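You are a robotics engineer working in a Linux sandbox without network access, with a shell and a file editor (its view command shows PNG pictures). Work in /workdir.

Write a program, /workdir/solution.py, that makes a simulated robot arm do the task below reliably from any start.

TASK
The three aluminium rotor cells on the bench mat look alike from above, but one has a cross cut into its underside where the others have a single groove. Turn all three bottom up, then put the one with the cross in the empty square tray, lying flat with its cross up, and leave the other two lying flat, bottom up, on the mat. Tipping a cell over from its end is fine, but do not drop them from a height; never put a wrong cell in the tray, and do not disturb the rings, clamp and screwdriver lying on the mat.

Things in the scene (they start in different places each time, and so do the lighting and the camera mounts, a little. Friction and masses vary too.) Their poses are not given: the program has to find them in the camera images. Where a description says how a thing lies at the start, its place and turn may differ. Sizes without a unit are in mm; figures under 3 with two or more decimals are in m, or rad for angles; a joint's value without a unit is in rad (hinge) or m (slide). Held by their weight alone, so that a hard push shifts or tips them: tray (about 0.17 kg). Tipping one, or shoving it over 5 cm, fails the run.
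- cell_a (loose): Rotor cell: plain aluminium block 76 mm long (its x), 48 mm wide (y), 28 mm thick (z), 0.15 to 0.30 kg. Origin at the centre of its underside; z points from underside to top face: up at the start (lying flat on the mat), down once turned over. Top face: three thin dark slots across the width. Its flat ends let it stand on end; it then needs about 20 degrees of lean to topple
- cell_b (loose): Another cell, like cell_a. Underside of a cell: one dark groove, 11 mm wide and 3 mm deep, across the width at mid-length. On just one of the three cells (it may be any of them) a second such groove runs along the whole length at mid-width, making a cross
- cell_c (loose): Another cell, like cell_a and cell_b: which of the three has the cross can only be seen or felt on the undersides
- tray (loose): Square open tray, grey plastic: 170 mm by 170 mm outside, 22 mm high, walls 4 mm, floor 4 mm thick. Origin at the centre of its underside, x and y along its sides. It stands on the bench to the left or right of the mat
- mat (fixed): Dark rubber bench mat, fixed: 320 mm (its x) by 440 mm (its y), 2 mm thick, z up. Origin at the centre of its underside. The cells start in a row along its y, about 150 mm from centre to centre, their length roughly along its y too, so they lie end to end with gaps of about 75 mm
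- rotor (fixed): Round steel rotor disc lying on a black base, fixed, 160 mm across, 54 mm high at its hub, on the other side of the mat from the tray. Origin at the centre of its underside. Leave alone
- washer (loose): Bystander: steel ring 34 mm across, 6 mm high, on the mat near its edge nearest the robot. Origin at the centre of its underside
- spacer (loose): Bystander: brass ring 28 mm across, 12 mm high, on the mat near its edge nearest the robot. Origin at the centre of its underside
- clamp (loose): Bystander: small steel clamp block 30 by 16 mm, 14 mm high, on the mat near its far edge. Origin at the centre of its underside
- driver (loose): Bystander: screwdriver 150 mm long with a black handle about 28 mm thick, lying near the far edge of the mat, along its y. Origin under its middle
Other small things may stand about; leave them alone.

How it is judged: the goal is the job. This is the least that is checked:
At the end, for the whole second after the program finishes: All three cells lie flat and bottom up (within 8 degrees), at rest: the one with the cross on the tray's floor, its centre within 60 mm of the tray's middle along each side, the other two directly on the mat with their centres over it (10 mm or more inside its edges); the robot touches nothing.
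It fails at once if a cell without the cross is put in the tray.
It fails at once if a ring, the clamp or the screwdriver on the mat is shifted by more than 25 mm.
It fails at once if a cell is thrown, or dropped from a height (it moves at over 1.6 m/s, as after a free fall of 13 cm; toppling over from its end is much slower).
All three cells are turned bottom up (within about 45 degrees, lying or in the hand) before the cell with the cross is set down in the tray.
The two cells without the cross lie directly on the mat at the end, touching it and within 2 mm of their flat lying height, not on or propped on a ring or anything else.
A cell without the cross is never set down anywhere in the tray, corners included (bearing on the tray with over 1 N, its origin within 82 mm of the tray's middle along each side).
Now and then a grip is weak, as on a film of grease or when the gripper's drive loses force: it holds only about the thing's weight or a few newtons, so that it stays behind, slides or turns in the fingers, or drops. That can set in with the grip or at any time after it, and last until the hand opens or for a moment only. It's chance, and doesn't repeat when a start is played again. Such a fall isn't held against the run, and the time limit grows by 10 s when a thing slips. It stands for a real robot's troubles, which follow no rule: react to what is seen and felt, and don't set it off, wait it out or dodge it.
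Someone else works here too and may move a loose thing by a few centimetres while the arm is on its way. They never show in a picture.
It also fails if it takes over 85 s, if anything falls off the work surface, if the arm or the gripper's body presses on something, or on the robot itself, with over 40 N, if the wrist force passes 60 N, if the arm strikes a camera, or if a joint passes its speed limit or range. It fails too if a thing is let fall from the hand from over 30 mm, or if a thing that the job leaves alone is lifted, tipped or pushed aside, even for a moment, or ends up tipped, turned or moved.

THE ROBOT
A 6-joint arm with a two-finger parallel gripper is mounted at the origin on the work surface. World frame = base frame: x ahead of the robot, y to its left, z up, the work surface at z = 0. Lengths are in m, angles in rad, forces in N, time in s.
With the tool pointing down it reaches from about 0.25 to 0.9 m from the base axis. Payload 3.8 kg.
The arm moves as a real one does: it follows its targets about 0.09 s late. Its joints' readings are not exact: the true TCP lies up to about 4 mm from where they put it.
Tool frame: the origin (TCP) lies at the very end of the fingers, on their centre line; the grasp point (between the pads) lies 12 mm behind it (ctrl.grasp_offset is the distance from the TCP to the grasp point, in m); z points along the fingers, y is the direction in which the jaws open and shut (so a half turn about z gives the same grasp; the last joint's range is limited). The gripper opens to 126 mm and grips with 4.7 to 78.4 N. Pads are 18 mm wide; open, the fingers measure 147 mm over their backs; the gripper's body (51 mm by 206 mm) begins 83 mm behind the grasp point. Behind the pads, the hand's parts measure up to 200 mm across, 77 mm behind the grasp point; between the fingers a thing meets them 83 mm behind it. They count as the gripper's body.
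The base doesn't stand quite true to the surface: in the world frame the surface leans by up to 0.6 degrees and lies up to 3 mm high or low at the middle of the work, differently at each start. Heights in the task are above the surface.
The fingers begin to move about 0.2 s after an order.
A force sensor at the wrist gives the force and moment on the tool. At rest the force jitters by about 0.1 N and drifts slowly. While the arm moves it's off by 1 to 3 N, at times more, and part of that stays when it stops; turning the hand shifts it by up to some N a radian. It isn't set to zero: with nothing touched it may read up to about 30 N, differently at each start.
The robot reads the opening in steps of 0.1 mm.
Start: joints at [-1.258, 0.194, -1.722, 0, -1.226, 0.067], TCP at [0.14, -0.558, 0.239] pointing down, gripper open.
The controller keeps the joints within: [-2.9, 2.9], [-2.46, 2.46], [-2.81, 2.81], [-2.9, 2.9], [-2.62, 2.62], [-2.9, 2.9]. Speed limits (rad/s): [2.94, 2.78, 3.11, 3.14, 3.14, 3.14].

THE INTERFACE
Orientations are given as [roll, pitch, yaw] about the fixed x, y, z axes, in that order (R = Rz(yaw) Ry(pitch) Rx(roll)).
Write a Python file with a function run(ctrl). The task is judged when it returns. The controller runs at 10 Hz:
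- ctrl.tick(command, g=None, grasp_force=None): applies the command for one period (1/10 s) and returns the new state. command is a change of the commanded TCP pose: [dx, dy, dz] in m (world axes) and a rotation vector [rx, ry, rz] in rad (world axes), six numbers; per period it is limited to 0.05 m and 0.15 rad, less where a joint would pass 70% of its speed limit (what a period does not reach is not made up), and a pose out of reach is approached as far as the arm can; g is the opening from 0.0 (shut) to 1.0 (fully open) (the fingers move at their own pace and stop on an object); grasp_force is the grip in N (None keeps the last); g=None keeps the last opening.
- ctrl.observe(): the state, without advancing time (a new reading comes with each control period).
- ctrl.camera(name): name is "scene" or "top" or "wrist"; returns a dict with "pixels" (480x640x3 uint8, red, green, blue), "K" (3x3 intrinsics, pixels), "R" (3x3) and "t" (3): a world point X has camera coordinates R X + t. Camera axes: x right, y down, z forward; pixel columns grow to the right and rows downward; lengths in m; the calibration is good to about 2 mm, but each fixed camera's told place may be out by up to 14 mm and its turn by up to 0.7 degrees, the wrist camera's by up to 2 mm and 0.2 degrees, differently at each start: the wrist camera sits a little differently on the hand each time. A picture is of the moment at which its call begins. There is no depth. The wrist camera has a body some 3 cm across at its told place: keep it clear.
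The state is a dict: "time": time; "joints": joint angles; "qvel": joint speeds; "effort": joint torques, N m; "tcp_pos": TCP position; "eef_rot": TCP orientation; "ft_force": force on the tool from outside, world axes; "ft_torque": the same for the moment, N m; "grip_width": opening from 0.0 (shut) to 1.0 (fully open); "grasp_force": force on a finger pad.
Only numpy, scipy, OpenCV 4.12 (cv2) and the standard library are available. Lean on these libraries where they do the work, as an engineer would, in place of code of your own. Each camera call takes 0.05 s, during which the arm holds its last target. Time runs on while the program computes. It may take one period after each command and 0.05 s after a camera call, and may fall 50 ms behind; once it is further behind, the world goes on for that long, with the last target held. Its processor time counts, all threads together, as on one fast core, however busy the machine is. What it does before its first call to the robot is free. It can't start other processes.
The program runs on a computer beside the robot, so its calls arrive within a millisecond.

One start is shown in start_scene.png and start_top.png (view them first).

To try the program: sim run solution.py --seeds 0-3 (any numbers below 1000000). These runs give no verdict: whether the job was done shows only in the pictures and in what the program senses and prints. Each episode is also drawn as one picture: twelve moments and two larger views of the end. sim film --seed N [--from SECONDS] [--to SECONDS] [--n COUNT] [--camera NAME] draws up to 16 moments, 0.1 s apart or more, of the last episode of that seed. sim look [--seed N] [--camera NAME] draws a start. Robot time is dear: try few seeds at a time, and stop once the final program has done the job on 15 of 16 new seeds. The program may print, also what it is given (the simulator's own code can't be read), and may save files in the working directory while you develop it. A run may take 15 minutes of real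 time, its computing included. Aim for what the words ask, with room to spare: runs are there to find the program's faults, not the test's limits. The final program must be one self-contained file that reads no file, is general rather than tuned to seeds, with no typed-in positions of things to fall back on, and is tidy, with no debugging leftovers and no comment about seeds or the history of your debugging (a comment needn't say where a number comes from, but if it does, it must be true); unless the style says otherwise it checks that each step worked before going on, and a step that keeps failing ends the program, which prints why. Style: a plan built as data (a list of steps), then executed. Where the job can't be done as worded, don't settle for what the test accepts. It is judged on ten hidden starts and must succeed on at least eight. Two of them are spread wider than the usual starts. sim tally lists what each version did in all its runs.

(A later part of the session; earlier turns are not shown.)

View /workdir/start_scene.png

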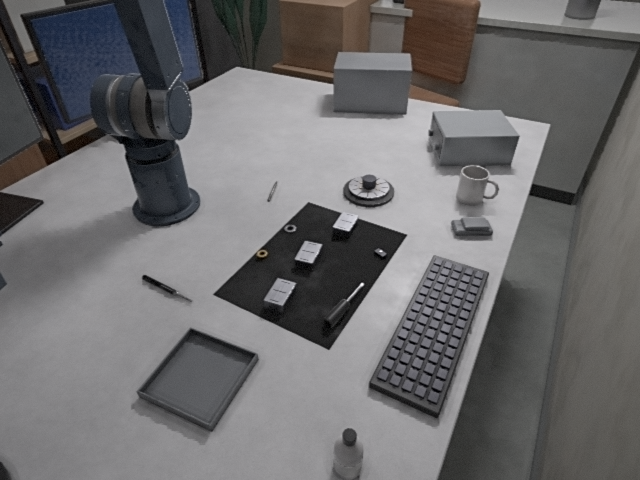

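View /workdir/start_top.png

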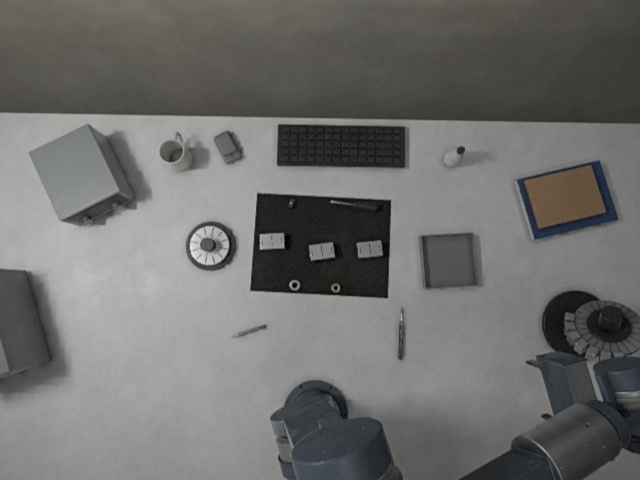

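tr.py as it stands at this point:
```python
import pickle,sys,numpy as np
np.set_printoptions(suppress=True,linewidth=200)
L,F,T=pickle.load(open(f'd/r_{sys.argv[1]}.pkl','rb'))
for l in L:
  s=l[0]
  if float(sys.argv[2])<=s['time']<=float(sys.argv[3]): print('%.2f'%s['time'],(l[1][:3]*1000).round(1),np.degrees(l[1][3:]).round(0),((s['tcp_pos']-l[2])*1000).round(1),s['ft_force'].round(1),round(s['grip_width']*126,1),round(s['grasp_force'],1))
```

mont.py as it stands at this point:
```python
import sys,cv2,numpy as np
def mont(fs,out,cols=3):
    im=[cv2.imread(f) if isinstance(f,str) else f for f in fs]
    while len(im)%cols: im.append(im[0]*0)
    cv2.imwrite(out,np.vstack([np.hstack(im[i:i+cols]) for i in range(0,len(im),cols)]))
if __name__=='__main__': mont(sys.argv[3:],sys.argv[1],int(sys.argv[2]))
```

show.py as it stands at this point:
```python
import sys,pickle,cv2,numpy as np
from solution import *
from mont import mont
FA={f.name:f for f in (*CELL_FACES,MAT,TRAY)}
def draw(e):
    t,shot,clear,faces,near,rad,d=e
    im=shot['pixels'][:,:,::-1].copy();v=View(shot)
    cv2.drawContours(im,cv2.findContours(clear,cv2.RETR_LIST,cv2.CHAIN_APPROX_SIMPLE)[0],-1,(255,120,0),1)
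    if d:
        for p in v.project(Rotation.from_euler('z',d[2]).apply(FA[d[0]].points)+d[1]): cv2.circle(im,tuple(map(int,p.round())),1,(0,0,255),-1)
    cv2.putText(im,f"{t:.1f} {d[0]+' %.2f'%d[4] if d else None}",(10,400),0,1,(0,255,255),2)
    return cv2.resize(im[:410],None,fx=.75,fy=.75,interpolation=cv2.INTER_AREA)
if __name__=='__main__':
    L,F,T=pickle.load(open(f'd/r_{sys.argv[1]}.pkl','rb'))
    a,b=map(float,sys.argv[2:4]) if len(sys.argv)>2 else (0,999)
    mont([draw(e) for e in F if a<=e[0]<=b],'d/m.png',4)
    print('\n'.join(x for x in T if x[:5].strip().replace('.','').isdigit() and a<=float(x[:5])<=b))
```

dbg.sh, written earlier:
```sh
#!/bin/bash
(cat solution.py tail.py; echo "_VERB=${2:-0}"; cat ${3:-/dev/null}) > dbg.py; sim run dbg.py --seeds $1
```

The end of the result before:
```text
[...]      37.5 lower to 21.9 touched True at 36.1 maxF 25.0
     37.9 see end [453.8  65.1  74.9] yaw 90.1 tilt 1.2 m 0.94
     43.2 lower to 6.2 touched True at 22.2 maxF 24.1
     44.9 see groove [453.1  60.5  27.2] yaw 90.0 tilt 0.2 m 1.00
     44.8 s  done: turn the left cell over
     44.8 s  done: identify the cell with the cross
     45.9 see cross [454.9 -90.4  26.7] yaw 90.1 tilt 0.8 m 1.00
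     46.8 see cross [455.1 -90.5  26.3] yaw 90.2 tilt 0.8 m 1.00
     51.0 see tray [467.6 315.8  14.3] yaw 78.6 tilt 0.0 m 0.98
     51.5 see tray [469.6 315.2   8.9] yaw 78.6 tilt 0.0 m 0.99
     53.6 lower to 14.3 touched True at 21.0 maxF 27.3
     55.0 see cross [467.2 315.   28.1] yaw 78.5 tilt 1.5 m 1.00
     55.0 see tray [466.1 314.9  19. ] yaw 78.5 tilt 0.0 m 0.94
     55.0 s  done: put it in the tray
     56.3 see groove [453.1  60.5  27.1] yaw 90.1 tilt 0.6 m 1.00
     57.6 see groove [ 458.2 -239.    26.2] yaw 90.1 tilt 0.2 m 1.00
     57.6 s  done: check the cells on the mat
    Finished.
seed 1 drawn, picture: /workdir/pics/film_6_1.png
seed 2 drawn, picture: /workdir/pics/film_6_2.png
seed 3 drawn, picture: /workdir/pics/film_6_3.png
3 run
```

```bash
cd /workdir; python3 tr.py 7ceccde3 8.6 10.4;echo; python3 tr.py 7ceccde3 32.8 37.5; echo; python3 tr.py 7ceccde3 49.5 51.3; sim film --seed 1 --from 33.5 --to 43.5 --n 16 --camera wrist
```

View /workdir/pics/film_6_1.png

```text
8.65 [ 554.6 -176.7   45.9] [ 90. -48.] [ 1.5 -5.8  2.2] [-0.9 -9.  -7.3] 47.9 13.0
8.75 [ 554.6 -176.7   45.9] [ 90. -48.] [ 1.2 -4.5  1.7] [-0.3 -8.8 -6.9] 47.9 13.0
8.85 [ 554.6 -176.7   45.9] [ 90. -48.] [ 1.  -2.9  2.5] [-0.2 -8.7 -5.8] 47.9 13.0
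8.95 [ 554.6 -176.7   45.9] [ 90. -48.] [ 0.9 -2.4  2.9] [-0.7 -8.4 -6.6] 47.9 13.0
9.05 [ 554.6 -176.7   44.5] [ 90. -48.] [ 0.9 -2.1  4.3] [-0.1 -8.6 -6.2] 47.9 13.0
9.15 [ 554.6 -176.7   43.1] [ 90. -48.] [ 0.2 -1.5  3.9] [-0.4 -8.6 -6. ] 47.9 13.0
9.25 [ 554.6 -176.7   41.7] [ 90. -48.] [-0.6 -0.8  3.1] [-0.1 -8.2 -6.4] 47.9 13.0
9.35 [ 554.6 -176.7   40.3] [ 90. -48.] [-1.1 -0.4  2.8] [-0.8 -8.5 -6.5] 47.9 13.0
9.45 [ 554.6 -176.7   38.9] [ 90. -48.] [-1.  -0.4  3.1] [-0.6 -8.4 -6.4] 47.9 13.0
9.55 [ 554.6 -176.7   37.5] [ 90. -48.] [-0.8 -0.5  3.2] [-0.2 -8.1 -6.3] 47.9 13.0
9.65 [ 554.6 -176.7   36.1] [ 90. -48.] [-0.4 -0.8  2.8] [-0.3 -8.6 -6.3] 47.9 13.0
9.75 [ 554.6 -176.7   34.7] [ 90. -48.] [-0.3 -0.9  2.6] [-0.5 -8.3 -5.9] 47.9 13.0
9.85 [ 554.6 -176.7   33.3] [ 90. -48.] [-0.1 -0.9  3.5] [ -7.5 -11.9  14.2] 47.9 13.1
9.95 [ 554.6 -176.7   36.7] [ 90. -48.] [ 0.  -1.  -0.1] [-10.6 -12.3  17.4] 47.9 13.1
10.05 [ 554.6 -176.7   36.7] [ 90. -48.] [ 0.  -1.  -0.1] [ -9.9 -12.2  16.1] 47.9 13.1
10.15 [ 554.6 -176.7   36.7] [ 90. -48.] [-0.  -1.  -0.1] [ -8.9 -12.4  14.7] 47.9 13.1
10.25 [ 554.6 -176.7   36.7] [ 90. -48.] [ 0.1 -1.  -0.3] [-0.6 -8.6 -4.1] 61.8 0.0
10.35 [ 554.6 -176.7   36.7] [ 90. -48.] [ 0.1 -1.  -0.3] [-0.7 -8.6 -3.8] 72.5 0.0

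32.87 [550.9 124.5  54.3] [100.  42.] [-0.1 -2.  -0.4] [-0.9 -6.1 -6.4] 74.0 0.0
33.02 [551.9 123.3  50.3] [100.  42.] [-1.  -0.8  3.5] [-1.2 -6.3 -6.1] 74.0 0.0
33.12 [552.1 123.   49.3] [100.  42.] [-0.3 -0.5  5. ] [-1.4 -6.3 -6.6] 74.0 0.0
33.22 [552.1 123.   42.3] [100.  42.] [ 0.7  0.1 11.1] [-1.2 -6.4 -5.1] 74.0 0.0
33.32 [552.1 123.   35.3] [100.  42.] [ 1.   0.8 10.6] [-0.8 -6.6 -5.9] 74.0 0.0
33.42 [552.1 123.   28.3] [100.  42.] [0.2 0.5 8.3] [-1.4 -5.9 -7. ] 74.0 0.0
33.52 [552.1 123.   21.3] [100.  42.] [-0.5  0.2  6.9] [-1.4 -6.3 -6.5] 74.0 0.0
33.62 [552.1 123.   19.3] [100.  42.] [-1.1 -0.   2.3] [-1.  -6.  -6.9] 74.0 0.0
33.72 [552.1 123.   19.3] [100.  42.] [-0.9 -0.4  0.2] [-0.7 -6.2 -6.8] 74.0 0.0
33.82 [552.1 123.   19.3] [100.  42.] [-0.1 -0.5  0.4] [-0.6 -6.  -6.4] 74.0 0.0
33.92 [552.1 123.   19.3] [100.  42.] [ 0.  -0.8  0.4] [-1.1 -6.2 -6.4] 74.0 0.0
34.02 [552.1 123.   19.3] [100.  42.] [ 0.1 -0.9  0.4] [-1.  -6.2 -6.7] 60.0 0.0
34.12 [552.1 123.   19.3] [100.  42.] [ 0.2 -0.8  0.4] [-0.9 -4.5 -4. ] 47.9 13.0
34.22 [552.1 123.   19.3] [100.  42.] [ 0.2 -0.9  0.4] [-0.9 -5.1 -4.4] 47.9 13.0
34.32 [552.1 123.   24.3] [100.  42.] [ 0.2 -0.8 -4.5] [-0.8 -6.2 -8.8] 47.9 13.0
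34.42 [552.1 123.   28.3] [100.  42.] [ 1.5  0.1 -5.7] [-1.4 -6.2 -9.1] 47.9 13.0
34.52 [551.8 123.   29.2] [100.  41.] [ 3.7  0.8 -0.9] [ 0.6 -5.5 -7.5] 47.9 13.0
34.62 [551.1 123.   31.6] [100.  38.] [3.2 0.5 0.2] [-1.3 -5.7 -7.7] 47.9 13.0
34.72 [549.9 123.   35.6] [99. 32.] [ 2.8  0.6 -2.3] [-1.2 -6.1 -9. ] 47.9 13.0
34.82 [548.2 122.9  40.7] [98. 25.] [ 2.   0.2 -3.6] [-1.3 -6.  -8.3] 47.9 13.0
34.92 [546.4 122.9  45.3] [97. 17.] [ 2.  -0.2 -2.2] [-1.  -6.7 -6.9] 47.9 13.0
35.02 [544.7 122.8  49.1] [97.  9.] [ 2.3 -0.7  0.2] [-1.5 -7.7 -6.4] 47.9 13.0
35.12 [542.9 122.8  51.8] [96.  2.] [ 2.4 -0.9  1.8] [-0.4 -7.3 -5.6] 47.9 13.0
35.22 [541.2 122.7  53.4] [95. -6.] [ 2.2 -1.1  2.8] [-0.8 -7.5 -5.7] 47.9 13.0
35.32 [539.5 122.7  53.8] [ 94. -14.] [ 1.6 -1.4  2.8] [ 0.  -7.4 -6. ] 47.9 13.0
35.42 [537.7 122.6  53.2] [ 93. -21.] [ 1.6 -2.1  4.3] [-0.1 -5.9 -5.4] 47.9 13.0
35.52 [536.  122.6  51.7] [ 92. -29.] [ 1.8 -2.4  6.9] [ 0.3 -8.3 -4.5] 47.9 13.0
35.62 [534.3 122.5  49.4] [ 91. -37.] [ 2.3 -2.8  7.6] [-0.4 -8.5 -4.9] 47.9 13.0
35.72 [532.9 122.5  47.4] [ 91. -43.] [ 2.2 -3.9  6.4] [-0.5 -8.9 -4.7] 47.9 13.0
35.82 [532.  122.4  46. ] [ 90. -46.] [ 1.5 -5.2  4. ] [-0.1 -9.3 -5.9] 47.9 13.0
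35.92 [531.7 122.4  45.5] [ 90. -48.] [ 0.8 -5.7  2. ] [-2.3 -8.2 -4.3] 47.8 13.0
36.02 [531.7 122.4  45.4] [ 90. -48.] [ 0.4 -4.8  1.5] [-0.8 -9.1 -5.9] 47.8 13.0
36.12 [531.7 122.4  45.4] [ 90. -48.] [ 0.9 -3.5  2.5] [-0.9 -8.5 -5.2] 47.8 13.0
36.22 [531.7 122.4  45.4] [ 90. -48.] [ 1.5 -3.2  3.1] [-0.7 -8.4 -5.5] 47.8 13.0
36.32 [531.7 122.4  44. ] [ 90. -48.] [ 1.6 -2.9  4. ] [-0.5 -8.6 -5.3] 47.8 13.0
36.42 [531.7 122.4  42.6] [ 90. -48.] [ 0.9 -2.5  3.5] [-0.1 -9.2 -5.5] 47.8 13.0
36.52 [531.7 122.4  41.2] [ 90. -48.] [ 0.1 -1.7  2.8] [-0.4 -8.8 -5.9] 47.8 13.0
36.62 [531.7 122.4  39.8] [ 90. -48.] [-0.5 -0.8  2.8] [-0.6 -8.5 -5.5] 47.8 13.0
36.72 [531.7 122.4  38.4] [ 90. -48.] [-0.7 -0.2  3.2] [ -1.4 -14.1   4.6] 47.8 13.0
36.82 [531.7 122.4  41.6] [ 90. -48.] [-0.5 -0.2 -0.1] [ -7.8 -16.5  13.1] 47.8 13.0
36.92 [531.7 122.4  41.6] [ 90. -48.] [-0.5 -0.2 -0.1] [ -8.  -16.7  13.2] 47.8 13.0
37.02 [531.7 122.4  41.6] [ 90. -48.] [-0.5 -0.2 -0.1] [ -7.6 -16.6  13.1] 47.8 13.0
37.12 [531.7 122.4  41.6] [ 90. -48.] [-0.5 -0.2 -0.3] [-0.9 -8.3 -4. ] 61.8 0.0
37.22 [531.7 122.4  41.6] [ 90. -48.] [-0.4 -0.2 -0.3] [-0.3 -8.7 -3.7] 72.4 0.0
37.37 [531.7 122.5  41.5] [ 90. -47.] [ 0.6  0.1 -0.1] [-0.7 -7.9 -3.9] 73.9 0.0
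37.47 [531.6 122.9  41.5] [ 90. -44.] [ 3.6 -1.1  0.1] [-0.2 -9.2 -3.9] 74.0 0.0

49.57 [533.5 313.4  32.8] [85.  0.] [ 0.8 -0.   3.2] [-0.  -6.4 -5.9] 47.9 13.0
49.67 [533.5 313.4  31.4] [85.  0.] [ 0.3 -0.4  2.6] [-0.7 -7.1 -6.7] 47.9 13.0
49.77 [533.5 313.4  30. ] [85.  0.] [-0.1 -0.7  2.1] [-0.4 -7.1 -6. ] 47.9 13.0
49.87 [533.5 313.4  28.6] [85.  0.] [-0.  -0.6  2.1] [-0.2 -6.8 -5.8] 47.9 13.0
49.97 [533.5 313.4  27.2] [85.  0.] [ 0.1 -0.5  2.2] [-0.5 -6.6 -5.8] 47.9 13.0
50.07 [533.5 313.4  25.8] [85.  0.] [ 0.1 -0.5  2.2] [-0.4 -6.5 -6.1] 47.9 13.0
50.17 [533.5 313.4  24.4] [85.  0.] [ 0.1 -0.5  2.2] [-0.3 -6.6 -6. ] 47.9 13.0
50.27 [533.5 313.4  23. ] [85.  0.] [ 0.1 -0.5  2.2] [-0.2 -6.6 -6.2] 47.9 13.0
50.37 [533.5 313.4  21.6] [85.  0.] [ 0.1 -0.5  2.2] [-0.5 -6.6 -5.8] 47.9 13.0
50.47 [533.5 313.4  20.2] [85.  0.] [ 0.1 -0.5  2.2] [-0.4 -6.7 -5.7] 47.9 13.0
50.57 [533.5 313.4  18.8] [85.  0.] [ 0.2 -0.5  2.9] [-7.4 -5.6 22.7] 47.9 13.0
50.67 [533.5 313.4  21.7] [85.  0.] [ 0.2 -0.5 -0. ] [-8.  -6.  25.4] 47.9 13.1
50.77 [533.5 313.4  21.7] [85.  0.] [ 0.2 -0.5 -0. ] [-8.  -5.9 25.3] 47.9 13.1
50.87 [533.5 313.4  21.7] [85.  0.] [ 0.2 -0.5 -0. ] [-7.8 -5.9 25.4] 47.9 13.1
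50.97 [533.5 313.4  21.7] [85.  0.] [-0.2 -0.9 -0.6] [-1.  -6.8 -5. ] 61.8 0.0
51.07 [533.5 313.4  21.7] [85.  0.] [-0.1 -0.8 -0.5] [-0.1 -6.2 -4.2] 72.4 0.0
51.17 [533.5 313.3  26.7] [85.  0.] [-0.1 -0.8 -5.5] [-0.1 -6.3 -4.4] 73.8 0.0
51.27 [533.5 313.3  41.7] [86.  0.] [ -2.2  -2.1 -17. ] [-0.7 -5.6 -7.1] 74.0 0.0
picture: /workdir/pics/part_0_1.png
```

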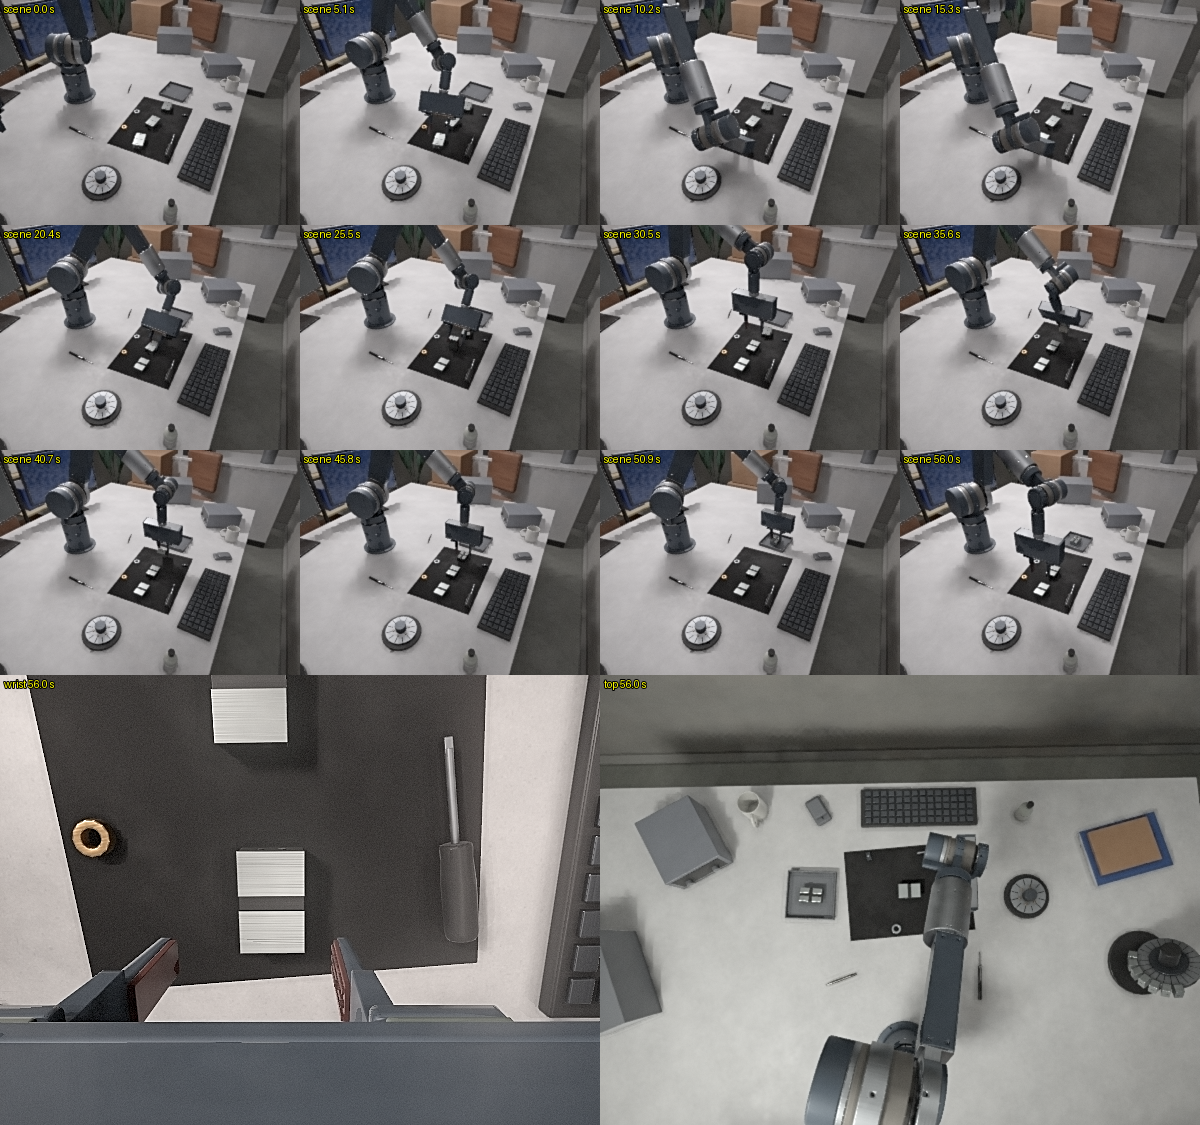

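View /workdir/pics/part_0_1.png

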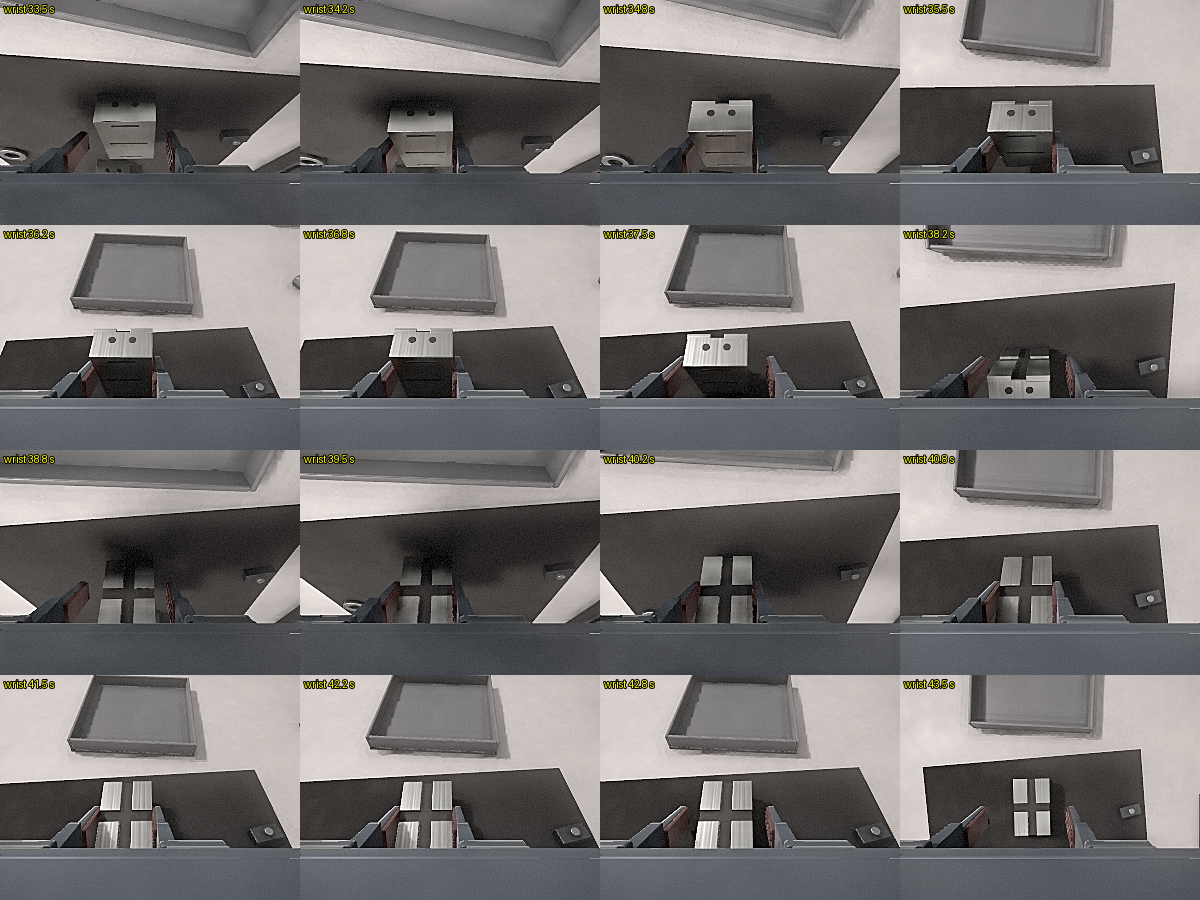

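```bash
cd /workdir; sim film --seed 1 --from 34.2 --to 37.4 --n 16 --camera wrist; python3 -c "
import cv2,numpy as np;from mont import mont
im=cv2.imread('pics/part_1_1.png');print(im.shape)
mont([cv2.resize(im[r*225+80:r*225+180,c*300+70:c*300+180],None,fx=3,fy=3,interpolation=cv2.INTER_CUBIC) for r in range(4) for c in range(4)],'d/m.png',6)"
```

View /workdir/d/m.png

```text
picture: /workdir/pics/part_1_1.png
(900, 1200, 3)
```

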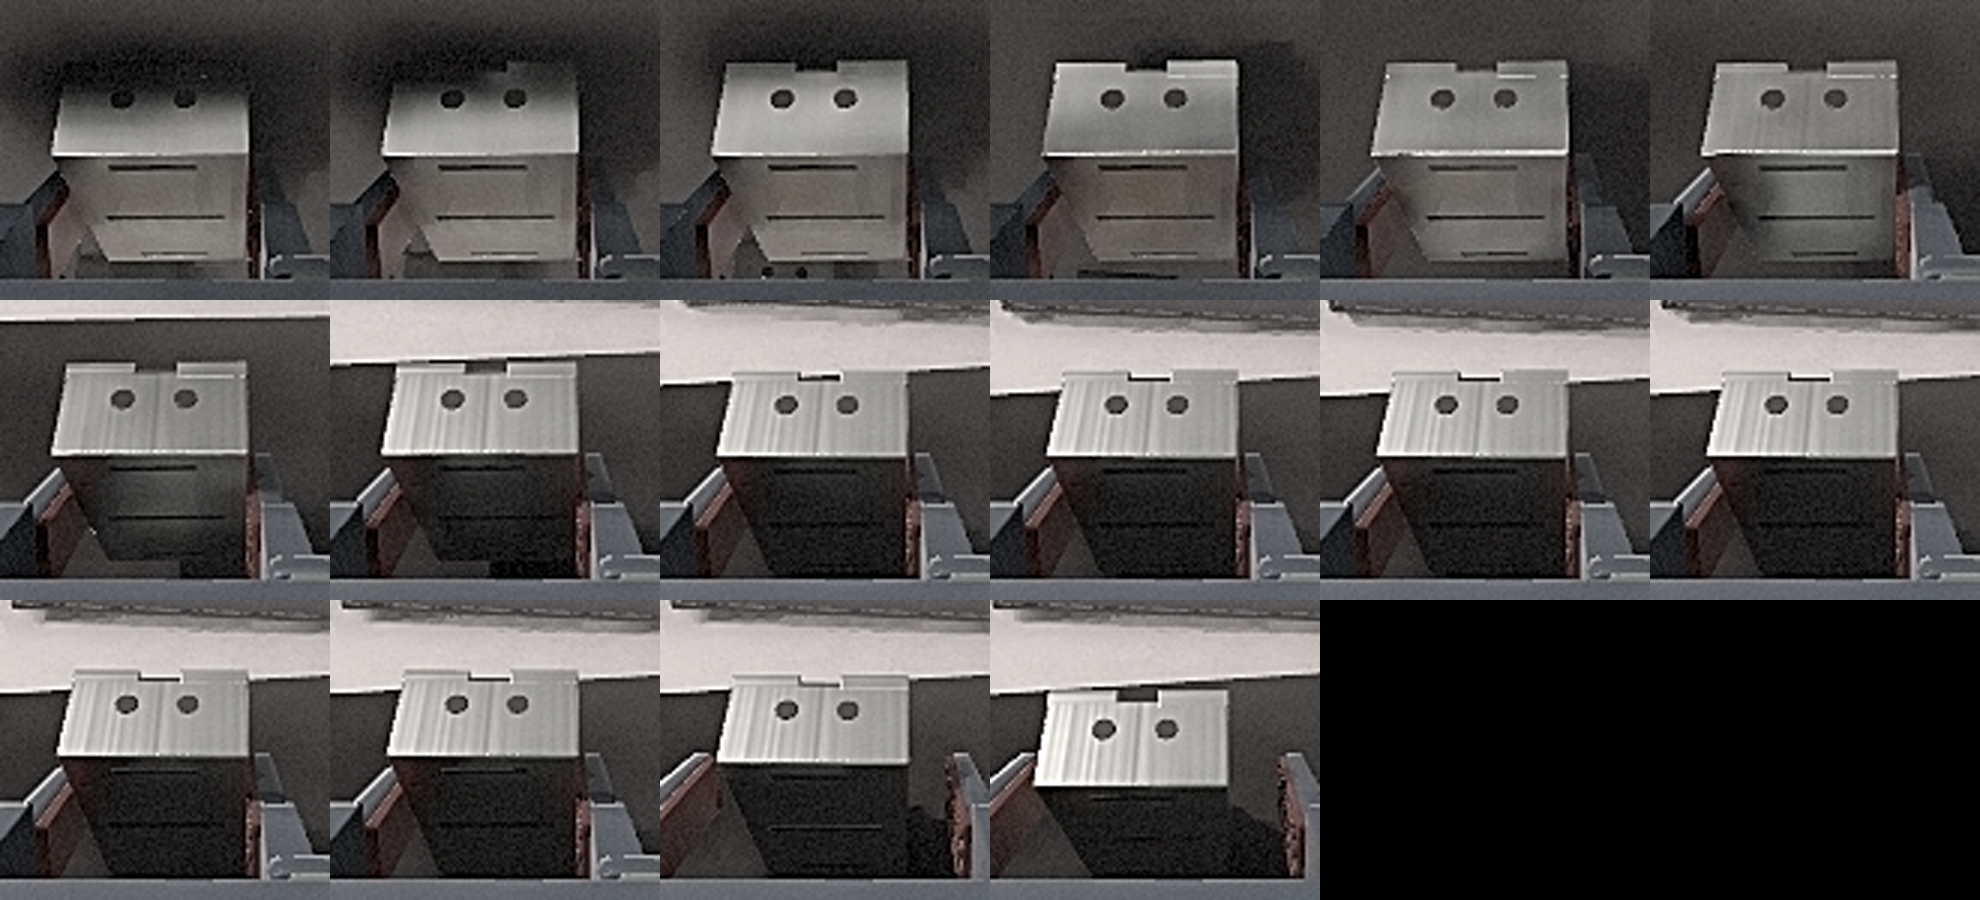

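```bash
cd /workdir; ./dbg.sh 4-9 | grep -v 'done: \(surv\|ident\|turn\)'
```

```text
seed 4: ran (58.33 s, 0.33 s of it while the program computed)
  peaks (forces smoothed over 0.04 s; joint_speed as a share of its limit): {'wrist_N': 25.21, 'joint_speed': 0.61}
  printed:
    log 31cf914f j6 [-2.49  0.06]
     54.6 s  done: put it in the tray
     56.9 s  done: check the cells on the mat
    Finished.
seed 5: ran (57.33 s, 0.13 s of it while the program computed)
  peaks (forces smoothed over 0.04 s; joint_speed as a share of its limit): {'wrist_N': 24.21, 'joint_speed': 0.62}
  printed:
    log d2070ff9 j6 [-2.54  0.06]
     53.2 s  done: put it in the tray
     55.9 s  done: check the cells on the mat
    Finished.
seed 6: ran (62.98 s, 0.23 s of it while the program computed)
  peaks (forces smoothed over 0.04 s; joint_speed as a share of its limit): {'wrist_N': 24.34, 'joint_speed': 0.62}
  printed:
    log de008da7 j6 [-2.51  0.06]
      8.1 s  could not turn the right cell over: the cell slipped out of the fingers
     59.2 s  done: put it in the tray
     61.5 s  done: check the cells on the mat
    Finished.
seed 7: ran (56.35 s, 0.2 s of it while the program computed)
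  peaks (forces smoothed over 0.04 s; joint_speed as a share of its limit): {'wrist_N': 26.29, 'joint_speed': 0.62}
  printed:
    log fbd7116a j6 [-2.58  0.06]
     52.3 s  done: put it in the tray
     54.9 s  done: check the cells on the mat
    Finished.
seed 8: ran (59.48 s, 0.18 s of it while the program computed)
  peaks (forces smoothed over 0.04 s; joint_speed as a share of its limit): {'wrist_N': 26.93, 'joint_speed': 0.62}; upsets: ['tray was moved 16 mm at 50.4 s']
  printed:
    log b1a89e4f j6 [-2.61  0.06]
     55.4 s  done: put it in the tray
     58.0 s  done: check the cells on the mat
    Finished.
seed 9: ran (56.85 s, 0.05 s of it while the program computed)
  peaks (forces smoothed over 0.04 s; joint_speed as a share of its limit): {'wrist_N': 23.05, 'joint_speed': 0.61}; upsets: ['tray was moved 22 mm at 47.7 s']
  printed:
    log 47d0d1e5 j6 [-2.42  0.06]
     52.8 s  done: put it in the tray
     55.5 s  done: check the cells on the mat
    Finished.
seed 4 drawn, picture: /workdir/pics/film_12_4.png
seed 5 drawn, picture: /workdir/pics/film_12_5.png
seed 6 drawn, picture: /workdir/pics/film_12_6.png
seed 7 drawn, picture: /workdir/pics/film_12_7.png
seed 8 drawn, picture: /workdir/pics/film_12_8.png
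seed 9 drawn, picture: /workdir/pics/film_12_9.png
6 run
```

```bash
cd /workdir; python3 tr.py de008da7 6.3 9.5; python3 show.py de008da7 4 25; sim film --seed 6 --from 6.3 --to 9.8 --n 16 --camera wrist
```

View /workdir/pics/part_2_6.png

```text
6.35 [ 510.  -158.5   22.7] [78. 42.] [-0.4 -0.5  0.3] [-8.1 11.8  2.6] 74.0 0.0
6.45 [ 510.  -158.5   22.7] [78. 42.] [-0.1 -0.4  0.3] [-8.2 11.5  3. ] 74.0 0.0
6.55 [ 510.  -158.5   22.7] [78. 42.] [-0.1 -0.4  0.3] [-8.4 11.4  2.8] 74.0 0.0
6.65 [ 510.  -158.5   22.7] [78. 42.] [-0.  -0.4  0.3] [-8.2 11.5  2.7] 60.0 0.0
6.75 [ 510.  -158.5   22.7] [78. 42.] [-0.  -0.4  0.3] [-8.1 11.3  2.9] 47.9 13.0
6.85 [ 510.  -158.5   22.7] [78. 42.] [-0.  -0.4  0.3] [-8.2 11.3  3. ] 47.9 13.0
6.95 [ 510.  -158.5   27.7] [78. 42.] [ 0.  -0.4 -4.6] [-8.9 11.6  0.7] 47.8 13.0
7.05 [ 510.  -158.5   31.7] [78. 42.] [ 2.  -0.1 -5.4] [-8.6 12.   1.2] 47.8 13.0
7.15 [ 510.3 -158.4   32.5] [78. 41.] [ 3.8  0.1 -0.7] [-7.4 11.7  1.4] 47.8 13.0
7.25 [ 511.1 -158.    35. ] [79. 38.] [3.4 0.8 0.4] [-8.2 12.1  0.3] 47.8 13.0
7.35 [ 512.4 -157.4   39. ] [80. 32.] [ 2.9  1.4 -1.9] [-8.4 12.2  0.7] 47.8 13.0
7.45 [ 514.1 -156.6   44.2] [80. 25.] [ 0.7  1.4 -3.3] [-8.7 12.2  0.6] 47.8 13.0
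7.55 [ 515.9 -155.8   48.8] [81. 17.] [-0.5  1.  -1.8] [-7.1 11.2  1.3] 47.8 13.0
7.65 [ 517.4 -155.2   52.1] [82. 11.] [-4.4  0.  -0.8] [-8.8 11.3  0.3] 47.8 13.0
7.75 [ 518.9 -154.5   54.5] [83.  4.] [-5.1 -0.4  0.1] [-8.7 10.9  0.7] 47.8 13.0
7.85 [ 520.4 -153.8   56.3] [84. -2.] [-1.5 -0.5  0.7] [-7.9 11.5 -0.2] 47.8 13.0
7.95 [ 522.  -153.1   57.3] [85. -9.] [-0.2 -0.9  4.6] [-8.1 11.2  0.6] 46.9 12.9
8.05 [ 523.8 -152.3   57.4] [ 86. -16.] [ 0.1 -1.1  6.8] [-8.  11.5  1.4] 9.7 0.0
8.15 [ 523.8 -152.3   57.4] [ 86. -16.] [ 3.8 -5.5  6.5] [-7.6  9.2  1.9] 1.1 0.0
8.25 [ 523.8 -152.3   57.4] [ 86. -16.] [ 3.7 -6.7  4.6] [-7.9 13.4 -1.1] 0.5 0.0
8.35 [ 523.8 -152.3   57.4] [ 86. -16.] [ 3.4 -5.   4.7] [-7.7 11.4  1.8] 14.4 0.0
8.45 [ 523.8 -152.3   57.4] [ 86. -16.] [ 2.5 -3.2  4.2] [-8.  12.   1.3] 35.8 0.0
8.55 [ 523.8 -152.3   57.4] [ 86. -16.] [ 1.9 -2.1  3.9] [-8.  11.7  1.5] 56.8 0.0
8.65 [ 523.8 -152.3   62.4] [ 86. -16.] [ 1.  -1.2 -1.3] [-7.4 11.8  1.9] 62.3 0.0
8.75 [ 523.8 -152.3   77.4] [ 86. -16.] [ -2.5   1.1 -14.6] [-8.3 11.7  0.2] 62.9 0.0
8.85 [ 523.8 -152.3  102. ] [ 86. -16.] [ -5.9   4.4 -26.6] [-8.5 12.4  0.2] 63.0 0.0
8.95 [ 523.8 -152.3  122.7] [ 86. -16.] [ -5.3   4.4 -23.5] [-9.1 12.5  1.6] 63.0 0.0
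9.05 [ 523.8 -152.3  133.4] [ 86. -16.] [ -2.5   3.1 -12.1] [-7.7 11.3  2.7] 63.0 0.0
9.15 [ 523.8 -152.3  135. ] [ 86. -16.] [-0.6  1.4 -2. ] [-8.2 11.8  2.9] 63.0 0.0
9.25 [ 523.8 -152.3  135. ] [ 86. -15.] [-0.9 -0.1  0.1] [-8.5 10.7  0.6] 63.0 0.0
9.35 [ 523.8 -152.2  135. ] [88. -9.] [-0.  -2.9  0.9] [-6.9 10.5  0.8] 63.0 0.0
9.45 [ 523.9 -152.2  135. ] [89. -3.] [ 0.1 -3.7  0.8] [-7.9 11.2  1.3] 63.0 0.0
  4.3 see top [ 509.4 -157.6   29. ] yaw 78.2 tilt 1.3 m 1.00
  5.5 see top [ 510.  -158.5   30.7] yaw 78.2 tilt 0.8 m 0.97
  8.1 s  could not turn the right cell over: the cell slipped out of the fingers
 10.0 see top [ 524.5 -150.9   28.4] yaw 84.7 tilt 1.2 m 1.00
 11.2 see top [ 525.2 -151.8   30.5] yaw 84.6 tilt 0.8 m 1.00
 15.4 lower to 27.1 touched True at 41.3 maxF 16.2
 15.9 see end [ 531.5 -144.4   79.2] yaw 90.4 tilt 0.5 m 1.00
 21.0 lower to 10.4 touched True at 26.1 maxF 24.2
 22.6 see groove [ 530.4 -147.7   33.5] yaw 90.8 tilt 1.1 m 1.00
 22.6 s  done: turn the right cell over
 23.7 see top [517.6   7.   29. ] yaw 95.4 tilt 0.9 m 1.00
 24.8 see top [518.4   5.9  30.7] yaw 95.2 tilt 0.9 m 1.00
picture: /workdir/pics/part_2_6.png
```

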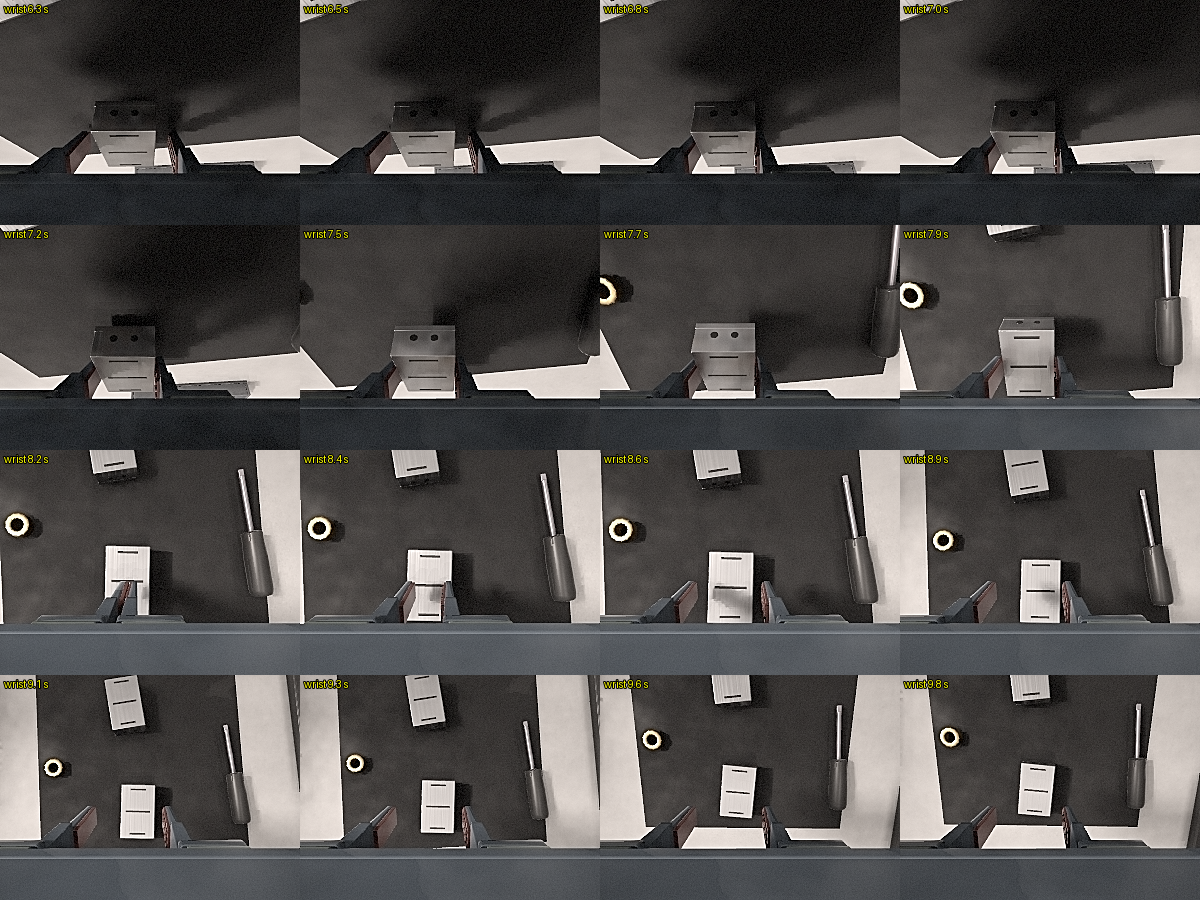

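```bash
cd /workdir; cat > inj.py <<'E'

class _Drop:
    """debug only: opens the jaws briefly as the carried cell passes given y values"""
    def __init__(s,c): s.c=c; s.grasp_offset=c.grasp_offset; s.n=0; s.job=None; s.prev=0
    def observe(s): return s.c.observe()
    def camera(s,n): return s.c.camera(n)
    def tick(s,cmd,g=None,f=None):
        j=s.job
        if j and j.crossed and j.arm.held and _DROPS and s.n==0 and cmd[1]>0.003 and j.arm.pose[1]>_DROPS[0]:
            _DROPS.pop(0); s.n=3; print('INJECT',j.arm.pose[:3].round(3))
        if s.n:
            s.n-=1
            if g is None: g=0.056/0.126 if s.n else 0.0
        return s.c.tick(cmd,g,f)
_ji=Job.__init__
def _jinit(self,ctrl):
    d=_Drop(ctrl); _ji(self,d); d.job=self
Job.__init__=_jinit
def build_plan(job):
    def mark(): job.crossed=job.cells[0]
    return [Step("survey",job.survey),Step("turn",job.turn_over,(job.cells[0],)),Step("mark",mark),Step("tray",job.put_in_tray)]
ATTEMPTS=8
E
(cat inj.py; echo "_DROPS=[-0.16,0.09,0.17]") > inj1.py; ./dbg.sh 0 1 inj1.py
```

```text
seed 0: ran (48.38 s, 0.38 s of it while the program computed)
  peaks (forces smoothed over 0.04 s; joint_speed as a share of its limit): {'wrist_N': 26.7, 'joint_speed': 0.62}
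  printed:
    log 951ae652 j6 [-2.53  0.06]
      0.1 see mat [547.1 -85.    0. ] yaw 85.0 tilt 0.0 m 1.00
      2.8 see mat [534.6 -85.9   1.7] yaw 85.9 tilt 0.0 m 1.00
      2.8 see top [ 501.6 -237.7   27.3] yaw 74.5 tilt 0.8 m 1.00
      2.8 see top [537.8 -88.9  33.8] yaw 88.5 tilt 0.8 m 1.00
      2.8 see top [519.  74.  34.] yaw 94.6 tilt 0.6 m 1.00
      2.8 s  done: survey
      4.2 see top [ 502.5 -236.2   26. ] yaw 74.4 tilt 1.7 m 1.00
      5.6 see top [ 502.7 -237.3   29.8] yaw 74.4 tilt 0.5 m 0.99
     10.0 lower to 26.8 touched True at 39.5 maxF 25.4
     10.4 see end [ 523.2 -228.5   74.1] yaw 90.8 tilt 2.2 m 0.92
     15.3 lower to 5.3 touched True at 26.9 maxF 24.6
     17.1 see cross [ 522.5 -240.6   31.2] yaw 90.3 tilt 1.0 m 1.00
     16.9 s  done: turn
     16.9 s  done: mark
     17.6 see cross [ 522.4 -240.7   30.9] yaw 90.3 tilt 1.0 m 1.00
     18.3 see cross [ 522.7 -240.9   30.5] yaw 90.3 tilt 0.7 m 1.00
    INJECT [ 0.522 -0.16   0.075]
     21.3 s  could not tray: the cell slipped out of the fingers
     22.9 see top [539.  -89.4  30.1] yaw 88.7 tilt 0.5 m 0.85
     23.0 see end [ 509.1 -115.4   73.2] yaw 157.3 tilt 1.0 m 0.61
     23.9 see top [520.6  74.   32.2] yaw 94.6 tilt 2.6 m 1.00
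     23.9 see None top
     25.0 see cross [ 504.4 -153.1   46.7] yaw 66.8 tilt 30.1 m 0.99
     25.8 see None cross
     25.8 s  could not tray: lost sight of the right cell
     27.5 see top [538.8 -88.5  30.8] yaw 88.8 tilt 4.1 m 0.84
     27.6 see cross [ 504.3 -153.3   46.1] yaw 66.8 tilt 30.4 m 0.99
     28.5 see None cross
     28.4 s  could not tray: lost sight of the right cell
     30.1 see cross [ 504.6 -152.4   47.2] yaw 66.8 tilt 27.6 m 0.93
     31.1 see None cross
     31.0 s  could not tray: lost sight of the right cell
     32.8 see cross [ 504.5 -152.7   46.8] yaw 66.8 tilt 29.4 m 0.92
     33.8 see None cross
     33.7 s  could not tray: lost sight of the right cell
     35.5 see cross [ 504.5 -152.7   46.9] yaw 66.8 tilt 29.5 m 0.94
     36.5 see None cross
     36.4 s  could not tray: lost sight of the right cell
     38.2 see cross [ 504.4 -152.9   46.7] yaw 66.8 tilt 29.8 m 0.95
     39.1 see None cross
     39.0 s  could not tray: lost sight of the right cell
     40.7 see cross [ 504.4 -152.9   46.8] yaw 66.8 tilt 28.5 m 0.91
     41.7 see cross [ 504.5 -153.2   46.4] yaw 66.7 tilt 30.2 m 1.00
     44.2 lower to 43.8 touched False at 43.8 maxF 0.4
    INJECT [0.514 0.103 0.081]
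    INJECT [0.516 0.178 0.081]
     47.1 s  could not tray: the cell slipped out of the fingers
    Stopped: could not tray in 8 attempts.
seed 0 drawn, picture: /workdir/pics/film_13_0.png
1 run
```

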